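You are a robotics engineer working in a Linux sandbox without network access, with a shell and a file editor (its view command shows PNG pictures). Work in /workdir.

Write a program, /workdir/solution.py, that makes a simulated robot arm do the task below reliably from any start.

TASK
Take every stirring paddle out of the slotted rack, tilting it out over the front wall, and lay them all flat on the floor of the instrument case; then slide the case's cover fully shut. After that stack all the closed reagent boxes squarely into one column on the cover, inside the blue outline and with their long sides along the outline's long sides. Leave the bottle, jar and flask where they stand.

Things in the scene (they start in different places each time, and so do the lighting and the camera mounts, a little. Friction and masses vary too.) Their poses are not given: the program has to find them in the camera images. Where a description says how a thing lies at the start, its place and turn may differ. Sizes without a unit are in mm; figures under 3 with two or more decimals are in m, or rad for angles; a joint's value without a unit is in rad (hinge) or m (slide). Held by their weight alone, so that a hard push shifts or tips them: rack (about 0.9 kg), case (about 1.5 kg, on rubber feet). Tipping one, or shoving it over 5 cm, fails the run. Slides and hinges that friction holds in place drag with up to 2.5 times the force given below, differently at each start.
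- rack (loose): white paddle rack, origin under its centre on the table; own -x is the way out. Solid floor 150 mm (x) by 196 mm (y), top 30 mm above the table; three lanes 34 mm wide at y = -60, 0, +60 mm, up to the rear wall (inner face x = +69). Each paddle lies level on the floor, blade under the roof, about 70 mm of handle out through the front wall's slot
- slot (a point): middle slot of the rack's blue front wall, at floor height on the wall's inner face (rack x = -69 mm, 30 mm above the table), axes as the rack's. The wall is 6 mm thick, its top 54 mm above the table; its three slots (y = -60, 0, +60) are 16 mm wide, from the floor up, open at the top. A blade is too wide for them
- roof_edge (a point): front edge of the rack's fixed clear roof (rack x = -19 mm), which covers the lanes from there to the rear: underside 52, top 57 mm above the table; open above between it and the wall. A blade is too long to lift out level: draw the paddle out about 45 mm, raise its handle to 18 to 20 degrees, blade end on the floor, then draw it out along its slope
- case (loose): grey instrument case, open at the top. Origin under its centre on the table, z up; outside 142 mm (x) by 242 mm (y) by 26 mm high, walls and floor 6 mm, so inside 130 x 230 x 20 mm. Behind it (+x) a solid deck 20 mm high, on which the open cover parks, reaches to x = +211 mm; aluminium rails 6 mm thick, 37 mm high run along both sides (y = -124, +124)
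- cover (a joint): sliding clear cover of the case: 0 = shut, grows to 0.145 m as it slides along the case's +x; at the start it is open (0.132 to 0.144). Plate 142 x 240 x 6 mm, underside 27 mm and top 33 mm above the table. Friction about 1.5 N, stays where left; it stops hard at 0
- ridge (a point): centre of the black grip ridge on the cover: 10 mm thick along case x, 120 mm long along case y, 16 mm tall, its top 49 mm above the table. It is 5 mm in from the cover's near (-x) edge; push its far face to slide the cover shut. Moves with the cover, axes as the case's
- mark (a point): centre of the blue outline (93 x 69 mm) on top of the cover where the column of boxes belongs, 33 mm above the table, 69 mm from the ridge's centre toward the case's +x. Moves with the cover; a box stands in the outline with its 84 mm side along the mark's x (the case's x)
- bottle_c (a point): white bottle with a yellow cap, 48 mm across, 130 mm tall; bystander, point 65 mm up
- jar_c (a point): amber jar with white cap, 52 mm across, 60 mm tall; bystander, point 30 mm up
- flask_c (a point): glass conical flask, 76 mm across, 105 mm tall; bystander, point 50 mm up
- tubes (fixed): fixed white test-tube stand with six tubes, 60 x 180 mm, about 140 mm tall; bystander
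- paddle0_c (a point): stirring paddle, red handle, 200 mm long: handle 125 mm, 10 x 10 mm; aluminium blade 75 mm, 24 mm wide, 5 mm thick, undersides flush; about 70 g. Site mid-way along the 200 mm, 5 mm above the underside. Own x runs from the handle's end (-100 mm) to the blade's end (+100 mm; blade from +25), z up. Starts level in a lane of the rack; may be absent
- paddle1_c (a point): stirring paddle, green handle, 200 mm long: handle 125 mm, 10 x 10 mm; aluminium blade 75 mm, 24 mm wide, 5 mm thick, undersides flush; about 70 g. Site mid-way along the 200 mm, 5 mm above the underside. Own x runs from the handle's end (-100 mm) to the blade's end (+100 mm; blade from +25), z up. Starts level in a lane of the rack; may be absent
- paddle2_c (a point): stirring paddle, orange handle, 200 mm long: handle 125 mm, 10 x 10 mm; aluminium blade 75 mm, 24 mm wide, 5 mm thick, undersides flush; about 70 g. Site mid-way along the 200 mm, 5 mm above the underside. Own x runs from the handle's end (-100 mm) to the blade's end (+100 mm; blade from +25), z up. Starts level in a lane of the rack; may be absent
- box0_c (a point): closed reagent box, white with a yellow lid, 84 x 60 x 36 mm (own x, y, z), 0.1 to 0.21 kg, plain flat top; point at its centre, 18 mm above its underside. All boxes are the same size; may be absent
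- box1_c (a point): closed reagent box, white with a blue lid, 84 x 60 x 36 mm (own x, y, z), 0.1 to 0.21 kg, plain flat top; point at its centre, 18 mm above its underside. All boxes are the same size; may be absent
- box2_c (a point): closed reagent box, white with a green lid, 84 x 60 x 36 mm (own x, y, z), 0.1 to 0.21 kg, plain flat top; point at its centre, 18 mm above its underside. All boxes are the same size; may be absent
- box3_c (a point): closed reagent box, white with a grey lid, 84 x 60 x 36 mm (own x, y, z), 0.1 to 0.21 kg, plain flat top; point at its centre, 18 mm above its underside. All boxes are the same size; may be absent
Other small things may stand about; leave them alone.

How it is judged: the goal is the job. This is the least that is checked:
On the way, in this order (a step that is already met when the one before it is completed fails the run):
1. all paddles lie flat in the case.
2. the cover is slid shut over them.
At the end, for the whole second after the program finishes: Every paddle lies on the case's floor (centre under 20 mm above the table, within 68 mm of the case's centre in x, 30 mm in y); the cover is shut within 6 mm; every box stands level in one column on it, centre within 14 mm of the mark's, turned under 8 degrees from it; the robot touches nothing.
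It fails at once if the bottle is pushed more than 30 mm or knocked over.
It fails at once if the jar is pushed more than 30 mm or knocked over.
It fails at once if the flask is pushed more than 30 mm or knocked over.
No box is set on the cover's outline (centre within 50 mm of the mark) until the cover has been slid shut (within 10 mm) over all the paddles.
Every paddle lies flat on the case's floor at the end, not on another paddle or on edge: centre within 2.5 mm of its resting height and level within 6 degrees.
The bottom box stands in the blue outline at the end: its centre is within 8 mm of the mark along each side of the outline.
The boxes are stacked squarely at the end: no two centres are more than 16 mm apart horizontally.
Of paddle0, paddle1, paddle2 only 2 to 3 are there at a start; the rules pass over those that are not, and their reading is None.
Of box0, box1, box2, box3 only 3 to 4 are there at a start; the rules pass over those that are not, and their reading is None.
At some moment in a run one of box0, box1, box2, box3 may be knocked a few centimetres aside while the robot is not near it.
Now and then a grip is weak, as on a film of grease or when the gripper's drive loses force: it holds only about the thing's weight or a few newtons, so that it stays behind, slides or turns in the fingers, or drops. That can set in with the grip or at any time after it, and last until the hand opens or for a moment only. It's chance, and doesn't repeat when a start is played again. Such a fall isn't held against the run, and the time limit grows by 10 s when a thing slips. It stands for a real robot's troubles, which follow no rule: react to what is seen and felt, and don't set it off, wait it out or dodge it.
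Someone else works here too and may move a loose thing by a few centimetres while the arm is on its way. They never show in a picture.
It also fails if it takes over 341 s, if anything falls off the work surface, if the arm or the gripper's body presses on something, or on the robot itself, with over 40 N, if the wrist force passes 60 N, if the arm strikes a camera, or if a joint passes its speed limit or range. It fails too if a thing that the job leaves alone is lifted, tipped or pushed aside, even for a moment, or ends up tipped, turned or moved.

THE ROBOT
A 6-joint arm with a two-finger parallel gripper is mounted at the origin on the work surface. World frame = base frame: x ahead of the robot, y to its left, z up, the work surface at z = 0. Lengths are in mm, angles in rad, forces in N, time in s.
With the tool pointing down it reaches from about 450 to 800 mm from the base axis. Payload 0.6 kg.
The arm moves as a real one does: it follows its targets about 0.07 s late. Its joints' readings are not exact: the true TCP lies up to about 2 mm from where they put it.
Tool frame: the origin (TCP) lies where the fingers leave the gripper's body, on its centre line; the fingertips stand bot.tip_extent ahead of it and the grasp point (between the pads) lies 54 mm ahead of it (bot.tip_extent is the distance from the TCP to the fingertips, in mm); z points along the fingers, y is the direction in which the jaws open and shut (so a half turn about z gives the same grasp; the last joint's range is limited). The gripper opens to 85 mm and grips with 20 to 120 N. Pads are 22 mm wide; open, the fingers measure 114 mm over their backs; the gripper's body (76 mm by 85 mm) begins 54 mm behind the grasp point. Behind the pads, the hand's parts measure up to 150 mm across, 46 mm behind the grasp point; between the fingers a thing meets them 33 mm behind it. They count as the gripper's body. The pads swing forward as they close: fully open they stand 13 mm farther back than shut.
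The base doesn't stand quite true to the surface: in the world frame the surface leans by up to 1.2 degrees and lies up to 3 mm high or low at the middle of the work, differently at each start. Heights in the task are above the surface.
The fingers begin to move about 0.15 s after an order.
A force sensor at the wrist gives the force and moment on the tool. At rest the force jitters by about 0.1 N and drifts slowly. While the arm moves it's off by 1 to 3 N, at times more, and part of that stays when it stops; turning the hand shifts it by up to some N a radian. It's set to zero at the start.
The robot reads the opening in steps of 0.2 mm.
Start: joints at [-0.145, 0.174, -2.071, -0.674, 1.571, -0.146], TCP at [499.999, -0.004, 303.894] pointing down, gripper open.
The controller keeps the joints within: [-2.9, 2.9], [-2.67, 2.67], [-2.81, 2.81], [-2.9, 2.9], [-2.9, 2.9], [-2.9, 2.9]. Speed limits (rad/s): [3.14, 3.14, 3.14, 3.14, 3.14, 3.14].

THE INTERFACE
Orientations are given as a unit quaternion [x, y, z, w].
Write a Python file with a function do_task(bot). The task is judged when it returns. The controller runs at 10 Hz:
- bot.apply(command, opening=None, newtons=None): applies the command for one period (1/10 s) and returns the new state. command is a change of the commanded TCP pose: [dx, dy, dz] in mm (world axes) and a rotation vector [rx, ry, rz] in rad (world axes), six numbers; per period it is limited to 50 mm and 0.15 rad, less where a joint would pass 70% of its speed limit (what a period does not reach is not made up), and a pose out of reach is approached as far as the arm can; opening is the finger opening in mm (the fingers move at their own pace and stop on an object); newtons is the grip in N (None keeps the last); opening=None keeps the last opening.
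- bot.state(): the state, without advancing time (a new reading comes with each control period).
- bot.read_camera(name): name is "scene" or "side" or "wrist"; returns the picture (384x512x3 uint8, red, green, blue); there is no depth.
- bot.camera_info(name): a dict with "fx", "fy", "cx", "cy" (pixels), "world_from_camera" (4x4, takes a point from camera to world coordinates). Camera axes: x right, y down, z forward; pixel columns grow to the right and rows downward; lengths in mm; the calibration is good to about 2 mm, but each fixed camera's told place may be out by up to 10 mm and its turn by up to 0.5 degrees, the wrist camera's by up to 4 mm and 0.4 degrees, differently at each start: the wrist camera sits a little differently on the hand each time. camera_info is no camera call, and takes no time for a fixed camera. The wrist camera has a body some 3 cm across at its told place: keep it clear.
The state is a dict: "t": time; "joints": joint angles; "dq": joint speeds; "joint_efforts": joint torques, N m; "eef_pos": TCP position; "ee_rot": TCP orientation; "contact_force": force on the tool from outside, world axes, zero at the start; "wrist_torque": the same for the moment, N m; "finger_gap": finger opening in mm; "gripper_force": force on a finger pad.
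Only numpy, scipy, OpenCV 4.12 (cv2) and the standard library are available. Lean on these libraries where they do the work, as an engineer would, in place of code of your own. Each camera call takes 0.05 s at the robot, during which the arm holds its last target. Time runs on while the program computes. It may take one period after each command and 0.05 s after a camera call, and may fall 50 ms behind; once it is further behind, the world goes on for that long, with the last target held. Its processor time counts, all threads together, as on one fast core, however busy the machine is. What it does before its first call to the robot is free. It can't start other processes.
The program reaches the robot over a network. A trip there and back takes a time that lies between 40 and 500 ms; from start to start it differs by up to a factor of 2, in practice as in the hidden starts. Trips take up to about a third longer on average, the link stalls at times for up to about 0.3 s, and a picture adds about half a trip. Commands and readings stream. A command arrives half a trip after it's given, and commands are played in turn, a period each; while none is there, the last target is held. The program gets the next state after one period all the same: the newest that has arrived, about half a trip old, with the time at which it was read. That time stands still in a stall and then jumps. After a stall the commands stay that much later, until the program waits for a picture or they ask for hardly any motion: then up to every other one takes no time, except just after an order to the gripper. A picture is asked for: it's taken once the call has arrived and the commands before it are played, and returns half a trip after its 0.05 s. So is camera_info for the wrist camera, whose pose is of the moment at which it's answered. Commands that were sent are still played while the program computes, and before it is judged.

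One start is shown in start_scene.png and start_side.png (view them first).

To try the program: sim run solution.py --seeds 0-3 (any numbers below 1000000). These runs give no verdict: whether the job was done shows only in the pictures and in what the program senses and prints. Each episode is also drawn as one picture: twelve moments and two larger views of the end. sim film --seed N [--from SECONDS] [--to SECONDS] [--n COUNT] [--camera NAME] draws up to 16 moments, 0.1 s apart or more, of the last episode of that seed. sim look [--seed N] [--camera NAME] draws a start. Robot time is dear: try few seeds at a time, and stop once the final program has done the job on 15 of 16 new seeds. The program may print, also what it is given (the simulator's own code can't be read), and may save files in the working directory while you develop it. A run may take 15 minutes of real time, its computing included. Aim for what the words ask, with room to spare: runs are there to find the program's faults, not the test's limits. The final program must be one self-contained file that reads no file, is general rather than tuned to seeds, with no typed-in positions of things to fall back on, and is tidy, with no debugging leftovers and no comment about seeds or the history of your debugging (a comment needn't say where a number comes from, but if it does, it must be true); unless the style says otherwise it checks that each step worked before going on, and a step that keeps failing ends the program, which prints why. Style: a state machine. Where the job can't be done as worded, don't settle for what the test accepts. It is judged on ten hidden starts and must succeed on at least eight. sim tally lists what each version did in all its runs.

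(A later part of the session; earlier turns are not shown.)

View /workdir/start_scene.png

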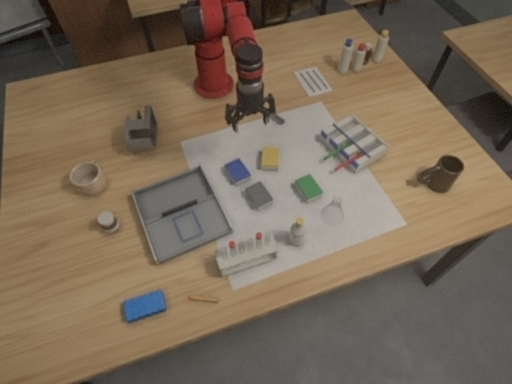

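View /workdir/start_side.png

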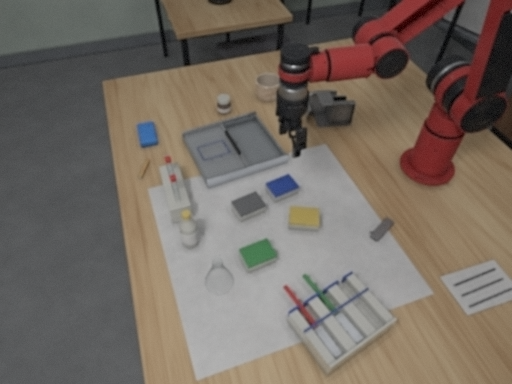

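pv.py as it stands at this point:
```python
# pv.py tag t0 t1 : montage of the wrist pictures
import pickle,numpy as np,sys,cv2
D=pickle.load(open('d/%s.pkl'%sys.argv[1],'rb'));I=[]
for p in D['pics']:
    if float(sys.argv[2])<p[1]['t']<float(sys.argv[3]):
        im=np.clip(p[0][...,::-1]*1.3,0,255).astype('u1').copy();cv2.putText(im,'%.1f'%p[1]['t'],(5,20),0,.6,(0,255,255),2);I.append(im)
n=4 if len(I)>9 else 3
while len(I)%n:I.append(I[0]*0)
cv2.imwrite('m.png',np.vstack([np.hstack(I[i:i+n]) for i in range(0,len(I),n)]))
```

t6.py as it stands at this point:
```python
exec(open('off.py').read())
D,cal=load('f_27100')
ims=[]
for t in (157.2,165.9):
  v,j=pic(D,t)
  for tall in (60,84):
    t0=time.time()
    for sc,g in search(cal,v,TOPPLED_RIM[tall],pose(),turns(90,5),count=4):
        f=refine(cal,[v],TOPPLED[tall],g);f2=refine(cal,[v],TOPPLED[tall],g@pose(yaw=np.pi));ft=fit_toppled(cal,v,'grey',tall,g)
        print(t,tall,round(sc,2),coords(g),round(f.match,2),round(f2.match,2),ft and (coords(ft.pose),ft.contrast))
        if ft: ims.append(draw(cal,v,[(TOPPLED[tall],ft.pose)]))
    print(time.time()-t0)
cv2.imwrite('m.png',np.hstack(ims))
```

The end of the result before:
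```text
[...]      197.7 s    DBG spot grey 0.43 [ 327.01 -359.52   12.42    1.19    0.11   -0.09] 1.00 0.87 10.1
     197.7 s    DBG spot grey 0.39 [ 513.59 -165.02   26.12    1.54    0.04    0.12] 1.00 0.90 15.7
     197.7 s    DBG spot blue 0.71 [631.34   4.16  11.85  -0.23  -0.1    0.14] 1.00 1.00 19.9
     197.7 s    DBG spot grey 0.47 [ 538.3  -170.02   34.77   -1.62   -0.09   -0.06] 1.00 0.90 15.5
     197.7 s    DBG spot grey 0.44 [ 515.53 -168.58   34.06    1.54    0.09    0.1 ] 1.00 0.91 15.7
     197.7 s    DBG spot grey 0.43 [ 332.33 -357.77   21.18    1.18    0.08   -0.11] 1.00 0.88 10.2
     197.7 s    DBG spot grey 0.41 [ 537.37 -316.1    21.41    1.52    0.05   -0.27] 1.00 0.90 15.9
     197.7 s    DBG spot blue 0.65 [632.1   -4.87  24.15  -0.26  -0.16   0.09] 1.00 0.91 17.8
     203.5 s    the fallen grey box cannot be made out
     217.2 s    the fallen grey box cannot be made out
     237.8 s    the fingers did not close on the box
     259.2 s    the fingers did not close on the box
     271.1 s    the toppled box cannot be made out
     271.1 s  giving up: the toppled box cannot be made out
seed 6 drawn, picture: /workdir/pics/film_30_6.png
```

```bash
cd /workdir; python3 pv.py g_27100 160 240; grep -E "DBG fallen|grasp_box|DBG box" g1.txt
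```

View /workdir/m.png

```text
     132.9 s  grasp_box
     132.9 s    DBG box green room 9.0 open 78 [ 0.  0. 10.  0.  0.  0.] at [481.13 121.11  -0.    -0.04   0.     0.  ]
     151.4 s  grasp_box
     151.4 s    DBG box grey room 9.0 open 78 [ 0.  0. 10.  0.  0.  0.] at [471.2   -1.8    0.     0.24   0.     0.  ]
     203.5 s    DBG fallen [545.76 399.24  19.37   1.52  -0.03   0.04] 1.00 1.00 19.1
     217.2 s    DBG fallen [486.06 402.52  19.5    1.51  -0.02   0.04] 1.00 0.99 19.2
     229.3 s    DBG fallen [ 541.67 -165.6    27.49    1.52    0.04   -0.08] 1.00 0.88 14.7
     229.3 s  grasp_box
     229.3 s    DBG box grey room 9.0 open 78 [ 0.  0. 10.  0.  0.  0.] at [ 541.67 -165.6    27.49   -1.62   -0.04    0.08]
     250.6 s    DBG fallen [ 541.42 -165.86   27.14    1.53    0.04   -0.08] 1.00 0.85 15.0
     250.6 s  grasp_box
     250.6 s    DBG box grey room 9.0 open 78 [ 0.  0. 10.  0.  0.  0.] at [ 541.42 -165.86   27.14   -1.61   -0.04    0.08]
```

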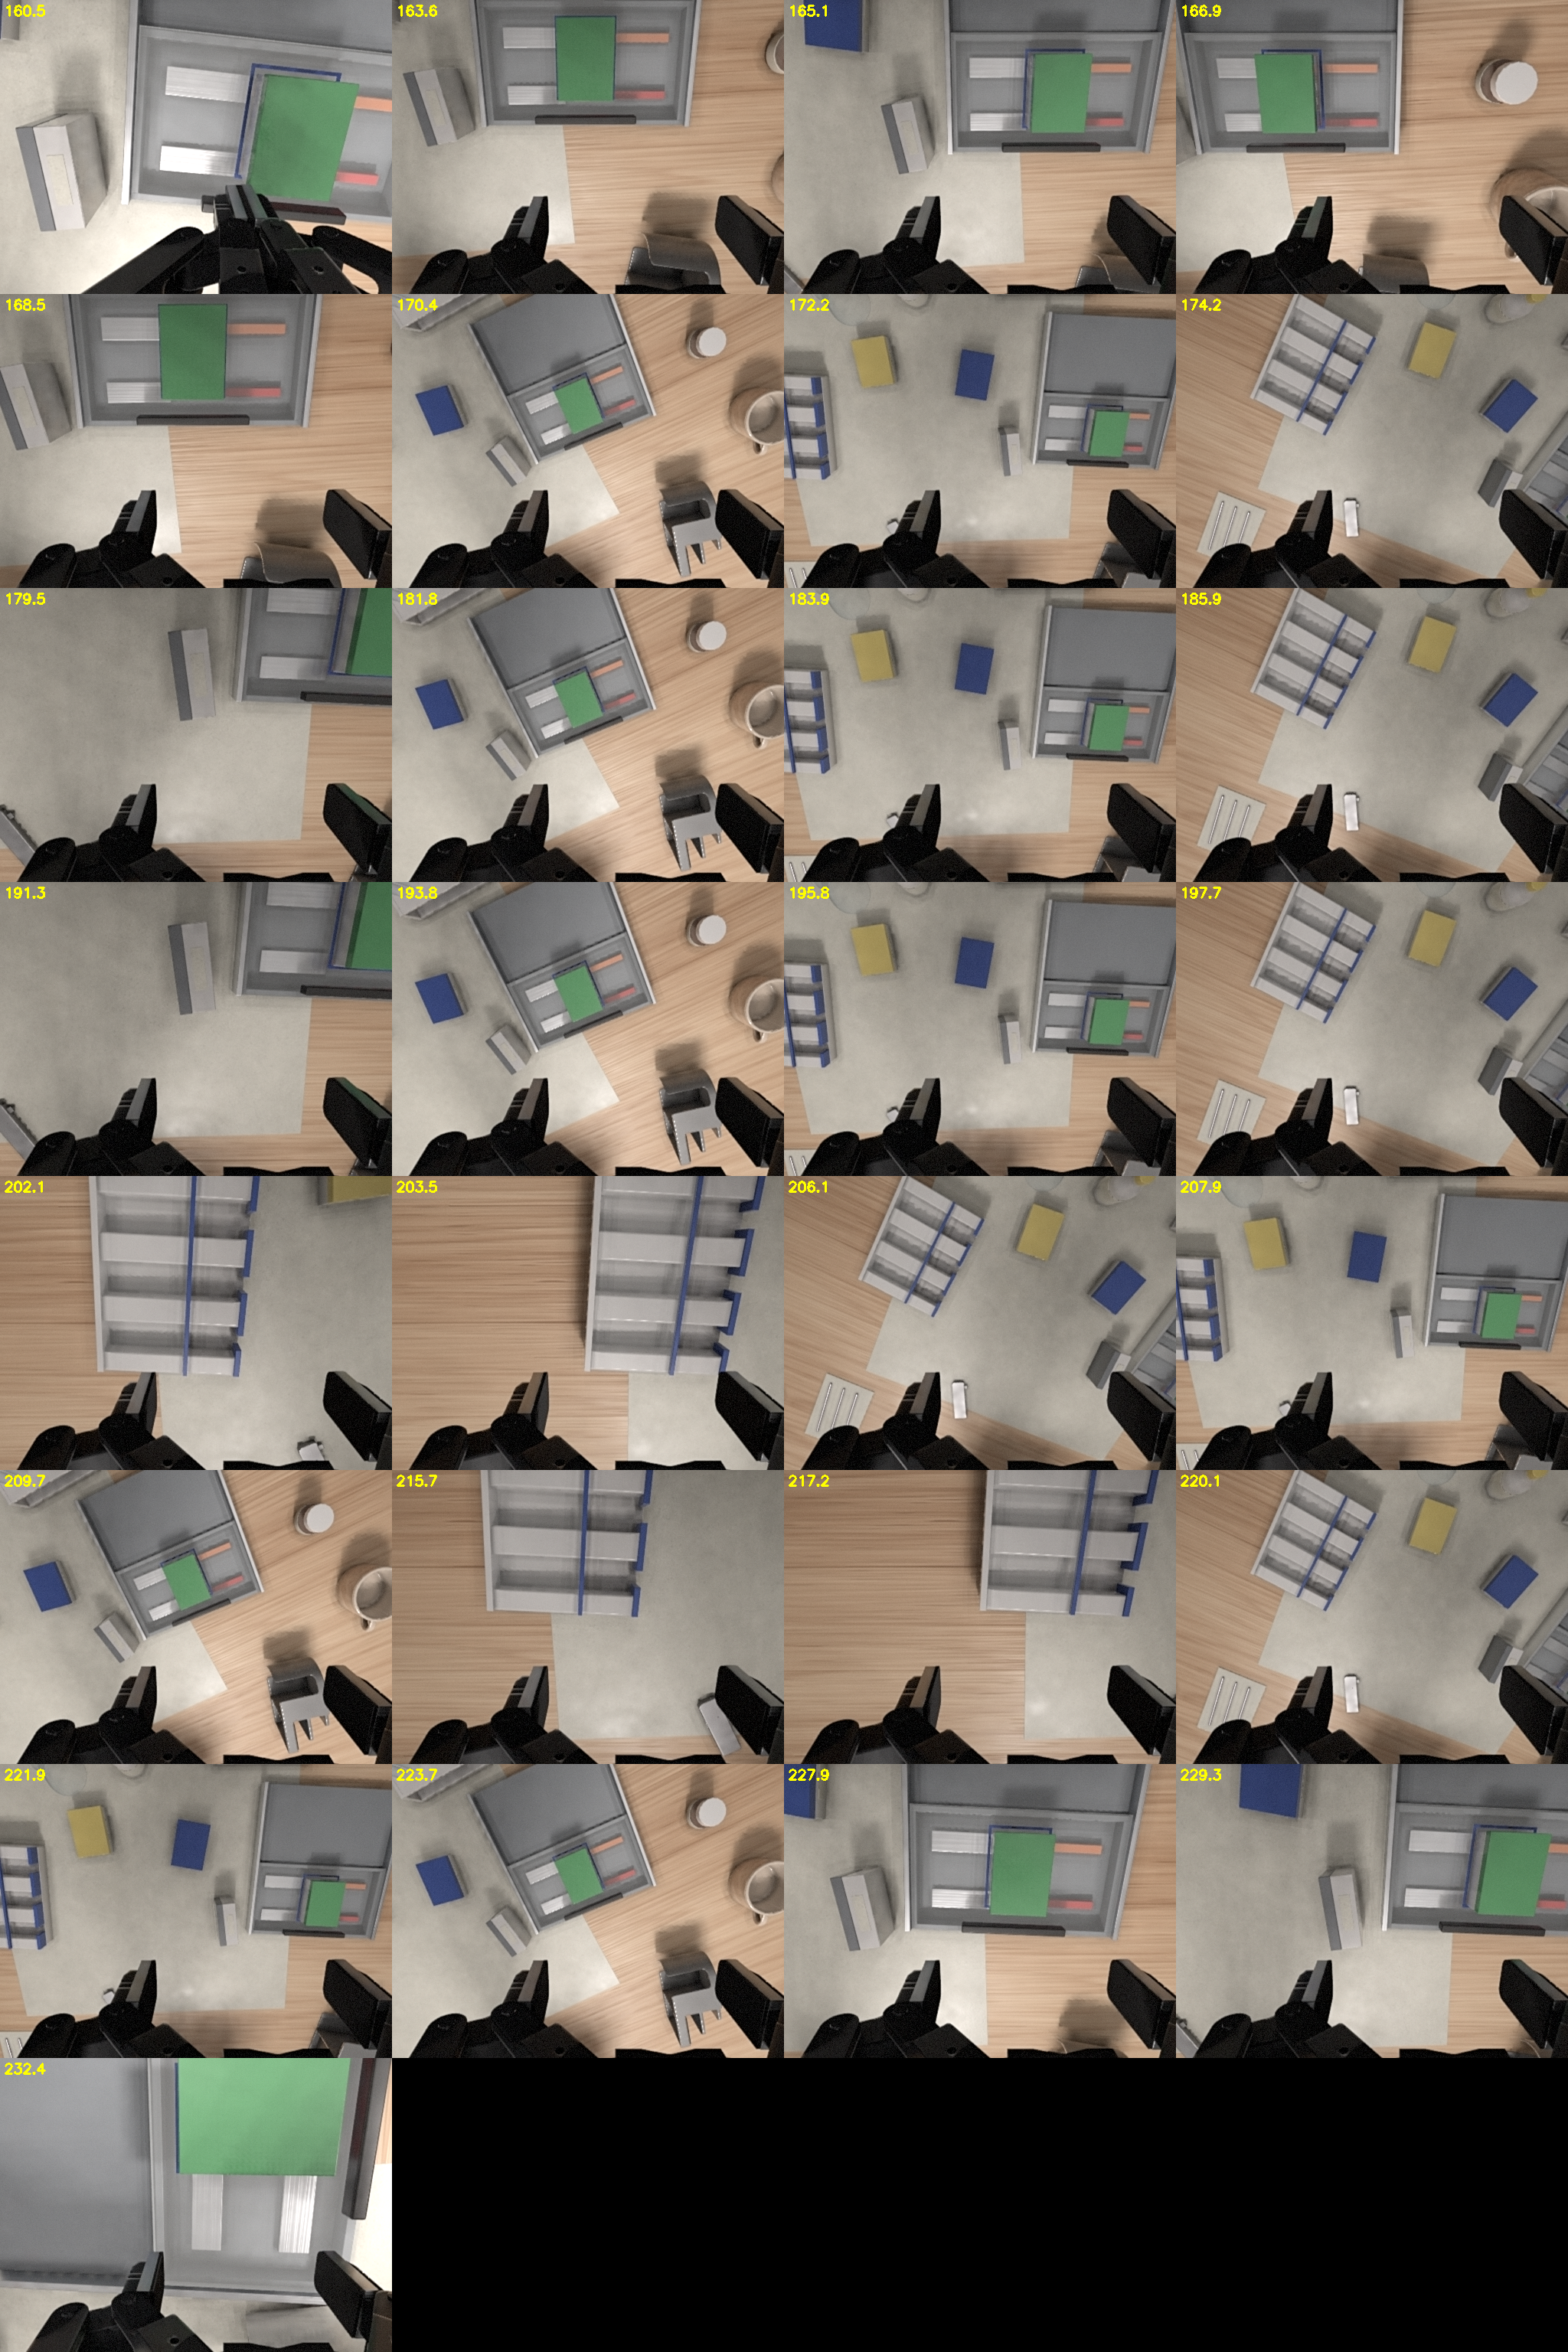

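```bash
cd /workdir; cat > t6.py <<'E'
exec(open('off.py').read())
D,cal=load('g_27100')
g=pose(481.8,-60,0,0.05)
for t in (163.6,165.1,170.4,172.2,174.2,179.5,227.9,229.3):
    v,j=pic(D,t)
    for way in (g,g@pose(yaw=np.pi)):
        f=refine(cal,[v],TOPPLED[60],way);r=refine(cal,[v],TOPPLED[60][1:],way)
        print(t,coords(f.pose),round(f.seen,2),round(f.match,2),round(f.contrast,1),'rim',round(r.match,2),[patch_colour(cal,v,f.pose,(-25,25),ys,60) for ys in ((11,15),(-14,4))])
def spread(cal,view,T):
    grid = np.stack(np.broadcast_arrays(np.linspace(-37,37,19)[:, None], np.linspace(-25,25,13), 36), axis=-1)
    px=cal.project(view,T,grid.reshape(-1,3)); c=view.sample('colour',px[None])[0]
    lo,m,hi=np.percentile(c.sum(1),(5,50,95)); 
    e=view.sample('edge',px[None])[0][view.shows(px)]
    return (hi-lo)/m, (e>3).mean()
for tag in ('g_27100','e_92929','e_52140','e_28432','e_26766','e_95230'):
  D,cal=load(tag)
  for p in D['pics']:
    if p[1]['t']>95 and p[1]['eef_pos'][2]>470 and (tag[0]!='g' or 165<p[1]['t']<175) :
        v=View(p[0],tool(p[1]))
        for z in (0,22,35):
          for sc,gs in search(cal,v,LID_RIM,pose(z=z),turns(90,5),count=7):
            if sc<0.38: continue
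            fit=refine(cal,[v],LID,gs,(20, 20, 10, 0.3, 0.3, 0.3) if z else FLAT,pivot=(0,0,36))
            if fit.good(.6,.85) and (z==0 or lid_colour(cal,v,fit.pose)=='grey'): print(tag,round(p[1]['t']),z,lid_colour(cal,v,fit.pose),coords(fit.pose)[:3].round(),round(sc,2),np.array(spread(cal,v,fit.pose)))
E
python3 t6.py | awk 'NR<=16 || /grey/ || NR%4==0'
```

```text
163.6 [482.4  -62.37   0.     0.1    0.     0.  ] 1.0 0.6 10.9 rim 0.6 [array([73.04, 72.51, 73.33], dtype=float32), array([123.76, 119.43, 114.24], dtype=float32)]
163.6 [482.42 -60.99   0.    -3.02   0.     0.  ] 1.0 0.64 10.2 rim 0.56 [array([121.59, 116.98, 113.06], dtype=float32), array([109.73, 106.68, 105.16], dtype=float32)]
165.1 [482.75 -63.06   0.     0.11   0.     0.  ] 1.0 0.56 10.5 rim 0.62 [array([77.85, 77.07, 77.78], dtype=float32), array([130.33, 125.82, 120.71], dtype=float32)]
165.1 [482.33 -60.98   0.    -3.03   0.     0.  ] 1.0 0.6 11.0 rim 0.6 [array([130.24, 125.89, 120.9 ], dtype=float32), array([103.38, 100.9 ,  99.26], dtype=float32)]
170.4 [482.75 -61.72   0.     0.13   0.     0.  ] 1.0 0.98 19.0 rim 1.0 [array([82.88, 81.66, 81.56], dtype=float32), array([136.4 , 132.08, 126.24], dtype=float32)]
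170.4 [482.45 -60.65   0.    -3.02   0.     0.  ] 1.0 0.79 11.7 rim 0.73 [array([137.26, 132.79, 127.45], dtype=float32), array([117.49, 114.71, 113.27], dtype=float32)]
172.2 [482.03 -62.88   0.     0.13   0.     0.  ] 1.0 0.86 15.4 rim 1.0 [array([86.82, 85.63, 86.  ], dtype=float32), array([141.15, 136.23, 130.48], dtype=float32)]
172.2 [481.84 -60.93   0.    -3.03   0.     0.  ] 1.0 0.64 8.9 rim 0.58 [array([141.55, 136.87, 131.39], dtype=float32), array([112.46, 109.77, 108.39], dtype=float32)]
174.2 [482.35 -62.51   0.     0.11   0.     0.  ] 0.46 0.94 17.1 rim 0.97 [array([78.38, 77.66, 78.37], dtype=float32), array([130.22, 126.46, 123.1 ], dtype=float32)]
174.2 [482.01 -61.69   0.    -3.02   0.     0.  ] 0.43 0.77 12.2 rim 0.71 [array([131.32, 127.17, 123.98], dtype=float32), array([81.93, 81.33, 81.36], dtype=float32)]
179.5 [482.8  -61.66   0.     0.13   0.     0.  ] 1.0 0.69 9.9 rim 0.77 [array([65.24, 64.82, 65.52], dtype=float32), array([112.16, 108.66, 103.46], dtype=float32)]
179.5 [482.82 -61.47   0.    -3.02   0.     0.  ] 1.0 0.63 9.7 rim 0.62 [array([111.82, 107.85, 104.02], dtype=float32), array([94.63, 92.39, 90.76], dtype=float32)]
227.9 [482.46 -61.35   0.     0.12   0.     0.  ] 1.0 0.56 10.5 rim 0.6 [array([84.6 , 83.79, 84.53], dtype=float32), array([137.84, 133.37, 127.8 ], dtype=float32)]
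227.9 [482.59 -60.94   0.    -3.02   0.     0.  ] 1.0 0.69 10.7 rim 0.67 [array([136.89, 132.47, 127.72], dtype=float32), array([116.21, 113.22, 111.66], dtype=float32)]
229.3 [482.75 -63.33   0.     0.09   0.     0.  ] 1.0 0.67 11.6 rim 0.58 [array([79.57, 79.04, 79.54], dtype=float32), array([134.71, 130.3 , 124.03], dtype=float32)]
229.3 [482.54 -61.3    0.    -3.03   0.     0.  ] 1.0 0.65 10.7 rim 0.65 [array([133.76, 129.31, 124.94], dtype=float32), array([105.54, 102.66, 101.39], dtype=float32)]
g_27100 170 22 grey [ 538. -169.   34.] 0.47 [0.58 0.54]
g_27100 170 22 grey [ 514. -168.   34.] 0.44 [0.71 0.58]
g_27100 170 22 grey [ 332. -357.   23.] 0.43 [0.5  0.56]
g_27100 170 22 grey [ 536. -315.   21.] 0.4 [0.23 0.48]
g_27100 170 35 grey [ 538. -172.   41.] 0.46 [0.58 0.53]
g_27100 170 35 grey [ 538. -315.   27.] 0.42 [0.21 0.51]
g_27100 172 0 yellow [651. 192.   0.] 0.59 [0.07 0.  ]
g_27100 172 0 grey [538. 322.   0.] 0.4 [0.84 0.72]
g_27100 172 22 grey [ 542. -146.   33.] 0.43 [0.53 0.47]
g_27100 172 22 grey [480. 314.  19.] 0.38 [0.82 0.76]
g_27100 172 35 grey [ 544. -143.   40.] 0.46 [0.53 0.47]
g_27100 172 35 grey [ 525. -142.   40.] 0.42 [0.6  0.54]
g_27100 172 35 grey [490. 310.  35.] 0.4 [0.93 0.75]
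g_27100 174 22 grey [546. 398.  22.] 0.46 [0.5  0.57]
g_27100 174 22 grey [487. 402.  22.] 0.46 [0.5  0.59]
g_27100 174 35 grey [496. 404.  44.] 0.45 [0.49 0.63]
g_27100 174 35 grey [555. 402.  43.] 0.43 [0.5  0.59]
e_92929 128 0 green [478. 136.   0.] 0.63 [0.06 0.13]
e_92929 128 22 grey [ 443. -212.   22.] 0.4 [0.44 0.57]
e_92929 128 35 grey [ 435. -202.   36.] 0.39 [0.57 0.62]
e_92929 130 0 blue [589. -35.   0.] 0.74 [0.05 0.2 ]
e_92929 130 0 grey [678. 102.   0.] 0.57 [0.04 0.  ]
e_92929 130 22 grey [688. 104.  23.] 0.54 [0.05 0.06]
e_92929 130 22 grey [ 457. -183.   23.] 0.41 [0.28 0.42]
e_92929 130 35 grey [686.  96.  29.] 0.49 [0.05 0.07]
e_92929 130 35 grey [ 461. -178.   31.] 0.41 [0.28 0.42]
e_92929 132 0 green [476. 137.   0.] 0.67 [0.04 0.  ]
e_92929 132 0 grey [678. 103.   0.] 0.55 [0.04 0.  ]
e_92929 132 22 grey [673. 109.  20.] 0.64 [0.05 0.05]
e_92929 132 22 grey [559. 404.  21.] 0.5 [0.45 0.56]
e_92929 132 22 grey [502. 414.  22.] 0.49 [0.44 0.62]
e_92929 132 35 grey [669. 114.  29.] 0.59 [0.05 0.05]
e_92929 132 35 grey [561. 401.  27.] 0.44 [0.45 0.53]
e_92929 132 35 grey [504. 411.  28.] 0.44 [0.44 0.61]
e_52140 104 0 grey [ 512. -333.    0.] 0.39 [0.27 0.43]
e_52140 104 22 grey [ 514. -216.   25.] 0.48 [0.36 0.39]
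e_52140 104 22 grey [ 510. -346.   35.] 0.42 [0.4  0.49]
e_52140 104 22 grey [ 511. -325.   36.] 0.4 [0.31 0.46]
e_52140 104 35 grey [ 512. -344.   40.] 0.44 [0.4  0.46]
e_52140 104 35 grey [ 505. -209.   39.] 0.42 [0.44 0.55]
e_52140 104 35 grey [ 512. -323.   42.] 0.39 [0.32 0.46]
e_52140 106 0 blue [471. -48.   0.] 0.72 [0.11 0.19]
e_52140 106 0 grey [609. 166.   0.] 0.51 [0.05 0.  ]
e_52140 106 0 grey [ 501. -335.    0.] 0.44 [0.33 0.55]
e_52140 106 0 grey [ 521. -199.    0.] 0.43 [0.97 0.48]
e_52140 106 22 grey [ 529. -186.   31.] 0.51 [0.98 0.54]
e_52140 106 22 grey [ 507. -184.   30.] 0.46 [1.31 0.47]
e_52140 106 22 grey [615. 164.  13.] 0.46 [0.05 0.02]
e_52140 106 35 grey [ 533. -182.   40.] 0.53 [0.97 0.53]
e_52140 106 35 grey [ 512. -181.   39.] 0.47 [1.32 0.51]
e_52140 106 35 grey [610. 156.  26.] 0.44 [0.08 0.06]
e_52140 106 35 grey [ 538. -256.   35.] 0.41 [0.42 0.67]
e_52140 108 0 green [437.  85.   0.] 0.66 [0.12 0.01]
e_52140 108 0 grey [608. 167.   0.] 0.62 [0.07 0.  ]
e_52140 108 0 grey [179. 382.   0.] 0.46 [0.39 0.44]
e_52140 108 0 grey [477. 447.   0.] 0.43 [0.46 0.56]
e_52140 108 22 grey [598. 167.  26.] 0.57 [0.18 0.08]
e_52140 108 22 grey [192. 377.  21.] 0.47 [0.41 0.44]
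e_52140 108 22 grey [486. 446.  33.] 0.47 [0.45 0.64]
e_52140 108 22 grey [544. 456.  29.] 0.45 [0.46 0.54]
e_52140 108 35 grey [597. 168.  31.] 0.53 [0.19 0.09]
e_52140 108 35 grey [489. 443.  39.] 0.46 [0.45 0.62]
e_52140 108 35 grey [546. 454.  34.] 0.45 [0.47 0.51]
e_52140 108 35 grey [200. 373.  32.] 0.42 [0.41 0.47]
e_52140 166 22 grey [ 501. -208.   30.] 0.39 [0.55 0.56]
e_52140 166 35 grey [ 524. -211.   39.] 0.39 [0.3  0.49]
e_52140 168 0 grey [ 526. -199.    0.] 0.39 [0.72 0.55]
e_52140 168 0 grey [ 504. -198.   -0.] 0.39 [1.73 0.55]
e_52140 168 22 grey [ 529. -184.   32.] 0.5 [0.75 0.58]
e_52140 168 22 grey [ 507. -184.   31.] 0.47 [1.69 0.6 ]
e_52140 168 35 grey [ 533. -182.   40.] 0.53 [0.91 0.62]
e_52140 168 35 grey [ 512. -181.   40.] 0.49 [1.68 0.62]
e_52140 169 0 grey [179. 381.   0.] 0.44 [0.4  0.46]
e_52140 169 0 grey [539. 455.   0.] 0.44 [0.44 0.56]
e_52140 169 0 grey [477. 447.   0.] 0.44 [0.48 0.57]
e_52140 169 0 grey [595. 383.   0.] 0.41 [0.65 0.59]
e_52140 169 22 grey [486. 446.  32.] 0.47 [0.46 0.61]
e_52140 169 22 grey [544. 456.  29.] 0.46 [0.47 0.52]
e_52140 169 22 grey [191. 376.  18.] 0.45 [0.42 0.46]
e_52140 169 35 grey [546. 453.  34.] 0.46 [0.47 0.52]
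e_52140 169 35 grey [489. 443.  39.] 0.46 [0.46 0.62]
e_52140 169 35 grey [198. 373.  33.] 0.42 [0.44 0.43]
e_52140 169 35 grey [541. 373.  34.] 0.39 [0.66 0.58]
e_28432 101 0 blue [598. -41.   0.] 0.73 [0.09 0.1 ]
e_28432 101 0 grey [459. 119.   0.] 0.57 [0.14 0.17]
e_28432 101 22 grey [466. 107.  14.] 0.53 [0.14 0.13]
e_28432 101 22 grey [ 509. -210.   22.] 0.52 [0.38 0.36]
e_28432 101 22 grey [ 604. -113.   21.] 0.45 [0.57 0.7 ]
e_28432 101 35 grey [ 497. -204.   38.] 0.47 [0.49 0.39]
e_28432 101 35 grey [ 519. -202.   40.] 0.46 [0.53 0.38]
e_28432 101 35 grey [461.  99.  25.] 0.46 [0.15 0.19]
e_28432 101 35 grey [ 528. -335.   42.] 0.44 [0.18 0.43]
e_28432 103 0 grey [602. 122.   0.] 0.68 [0.06 0.  ]
e_28432 103 0 yellow [458. 118.   0.] 0.59 [0.04 0.11]
e_28432 103 22 grey [608. 116.  20.] 0.63 [0.06 0.07]
e_28432 103 22 grey [ 517. -183.   26.] 0.48 [0.63 0.4 ]
e_28432 103 22 grey [ 502. -185.   30.] 0.47 [0.46 0.41]
e_28432 103 35 grey [ 524. -181.   35.] 0.51 [0.63 0.45]
e_28432 104 0 grey [601. 123.   0.] 0.43 [0.05 0.  ]
e_28432 104 0 grey [180. 381.   0.] 0.42 [0.39 0.43]
e_28432 104 0 grey [507. 360.   0.] 0.4 [0.46 0.45]
e_28432 104 22 grey [511. 356.  23.] 0.47 [0.46 0.52]
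e_28432 104 22 grey [453. 350.  25.] 0.46 [0.45 0.53]
e_28432 104 35 grey [456. 348.  31.] 0.45 [0.45 0.53]
e_28432 104 35 grey [514. 354.  29.] 0.44 [0.46 0.52]
e_26766 128 0 yellow [478.   1.   0.] 0.6 [0.09 0.13]
e_26766 128 0 grey [ 512. -220.    0.] 0.4 [0.48 0.68]
e_26766 128 22 grey [ 491. -224.   24.] 0.46 [0.48 0.67]
e_26766 128 22 grey [ 538. -353.   30.] 0.4 [0.18 0.62]
e_26766 128 35 grey [ 542. -360.   44.] 0.44 [0.32 0.64]
e_26766 128 35 grey [ 495. -227.   32.] 0.41 [0.48 0.67]
e_26766 130 0 grey [673.  82.   0.] 0.66 [0.04 0.  ]
e_26766 130 0 yellow [477.   1.   0.] 0.62 [0.05 0.15]
e_26766 130 0 grey [655. 274.   0.] 0.39 [0.68 0.64]
e_26766 130 22 grey [665.  84.  19.] 0.6 [0.04 0.05]
e_26766 130 22 grey [ 536. -281.   21.] 0.41 [0.32 0.66]
e_26766 130 22 grey [ 504. -195.   28.] 0.38 [0.55 0.68]
e_26766 130 35 grey [ 510. -192.   39.] 0.4 [0.55 0.68]
e_26766 132 0 yellow [174. 485.   0.] 0.45 [0.25 0.48]
e_26766 132 22 grey [666.  87.  16.] 0.59 [0.06 0.02]
e_26766 132 22 grey [574. 358.  23.] 0.49 [0.49 0.53]
e_26766 132 22 grey [631. 343.  21.] 0.44 [0.45 0.59]
e_26766 132 35 grey [667.  95.  30.] 0.61 [0.07 0.06]
e_26766 132 35 grey [575. 355.  29.] 0.44 [0.5  0.55]
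e_26766 190 22 grey [ 539. -352.   34.] 0.44 [0.16 0.53]
e_26766 190 35 grey [ 540. -350.   40.] 0.49 [0.16 0.53]
e_26766 191 0 grey [654. 274.   0.] 0.39 [0.68 0.65]
e_26766 191 22 grey [ 486. -212.   29.] 0.4 [0.54 0.58]
e_26766 191 22 grey [ 542. -327.   24.] 0.38 [0.33 0.53]
e_26766 191 35 grey [ 490. -207.   37.] 0.43 [0.54 0.59]
e_26766 191 35 grey [608. 248.  31.] 0.39 [0.9  0.79]
e_26766 191 35 grey [ 509. -206.   36.] 0.39 [0.62 0.7 ]
e_26766 193 22 grey [574. 357.  23.] 0.49 [0.51 0.54]
e_26766 193 22 grey [631. 343.  21.] 0.44 [0.46 0.57]
e_26766 193 35 grey [575. 354.  29.] 0.44 [0.51 0.55]
e_26766 193 35 grey [626. 348.  29.] 0.38 [0.46 0.54]
e_95230 103 0 yellow [503. -17.   0.] 0.57 [0.03 0.13]
e_95230 103 22 grey [ 497. -295.   21.] 0.44 [0.34 0.45]
e_95230 103 22 grey [ 510. -147.   33.] 0.41 [0.37 0.52]
e_95230 103 35 grey [ 493. -287.   35.] 0.47 [0.36 0.56]
e_95230 103 35 grey [ 512. -151.   40.] 0.42 [0.37 0.49]
e_95230 105 0 grey [426. 365.   0.] 0.46 [0.72 0.7 ]
e_95230 105 0 grey [ 477. -278.    0.] 0.45 [0.33 0.51]
e_95230 105 22 grey [ 515. -131.   30.] 0.47 [0.73 0.57]
e_95230 105 22 grey [ 486. -265.   20.] 0.43 [0.39 0.53]
e_95230 105 22 grey [ 512. -267.   23.] 0.42 [0.33 0.44]
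e_95230 105 35 grey [ 519. -127.   38.] 0.47 [0.72 0.57]
e_95230 105 35 grey [ 498. -124.   39.] 0.44 [1.04 0.62]
e_95230 105 35 grey [ 496. -270.   39.] 0.42 [0.44 0.48]
e_95230 107 0 blue [484.  96.   0.] 0.66 [0.12 0.17]
e_95230 107 0 grey [179. 380.   0.] 0.44 [0.21 0.48]
e_95230 107 0 grey [448. 422.   0.] 0.43 [0.47 0.54]
e_95230 107 22 grey [521. 413.  38.] 0.47 [0.48 0.6 ]
e_95230 107 22 grey [463. 420.  39.] 0.46 [0.48 0.54]
e_95230 107 35 grey [523. 411.  44.] 0.47 [0.48 0.6 ]
e_95230 107 35 grey [466. 417.  45.] 0.45 [0.48 0.54]
e_95230 107 35 grey [493. 337.  32.] 0.41 [0.62 0.65]
e_95230 168 0 grey [180. 380.   0.] 0.45 [0.23 0.47]
e_95230 168 22 grey [464. 420.  39.] 0.46 [0.49 0.52]
e_95230 168 22 grey [521. 414.  39.] 0.45 [0.48 0.59]
e_95230 168 22 grey [490. 341.  26.] 0.4 [0.62 0.65]
e_95230 168 22 grey [194. 374.  19.] 0.4 [0.21 0.54]
e_95230 168 22 grey [554. 334.  23.] 0.4 [0.61 0.63]
e_95230 168 35 grey [466. 417.  46.] 0.47 [0.49 0.51]
e_95230 168 35 grey [523. 411.  44.] 0.46 [0.48 0.6 ]
e_95230 168 35 grey [493. 338.  31.] 0.4 [0.62 0.65]
e_95230 168 35 grey [556. 408.  42.] 0.39 [0.47 0.58]
e_95230 170 0 grey [426. 365.  -0.] 0.46 [0.72 0.68]
e_95230 170 22 grey [ 515. -131.   31.] 0.45 [0.9 0.6]
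e_95230 170 22 grey [ 493. -126.   29.] 0.4 [1.29 0.63]
e_95230 170 22 grey [434. 352.  16.] 0.4 [0.72 0.66]
e_95230 170 35 grey [ 519. -128.   37.] 0.46 [0.9 0.6]
e_95230 170 35 grey [ 499. -124.   40.] 0.43 [1.26 0.62]
e_95230 172 0 grey [ 489. -281.    0.] 0.44 [0.27 0.43]
e_95230 172 22 grey [ 495. -298.   23.] 0.41 [0.34 0.45]
e_95230 172 35 grey [ 496. -288.   35.] 0.44 [0.38 0.53]
```

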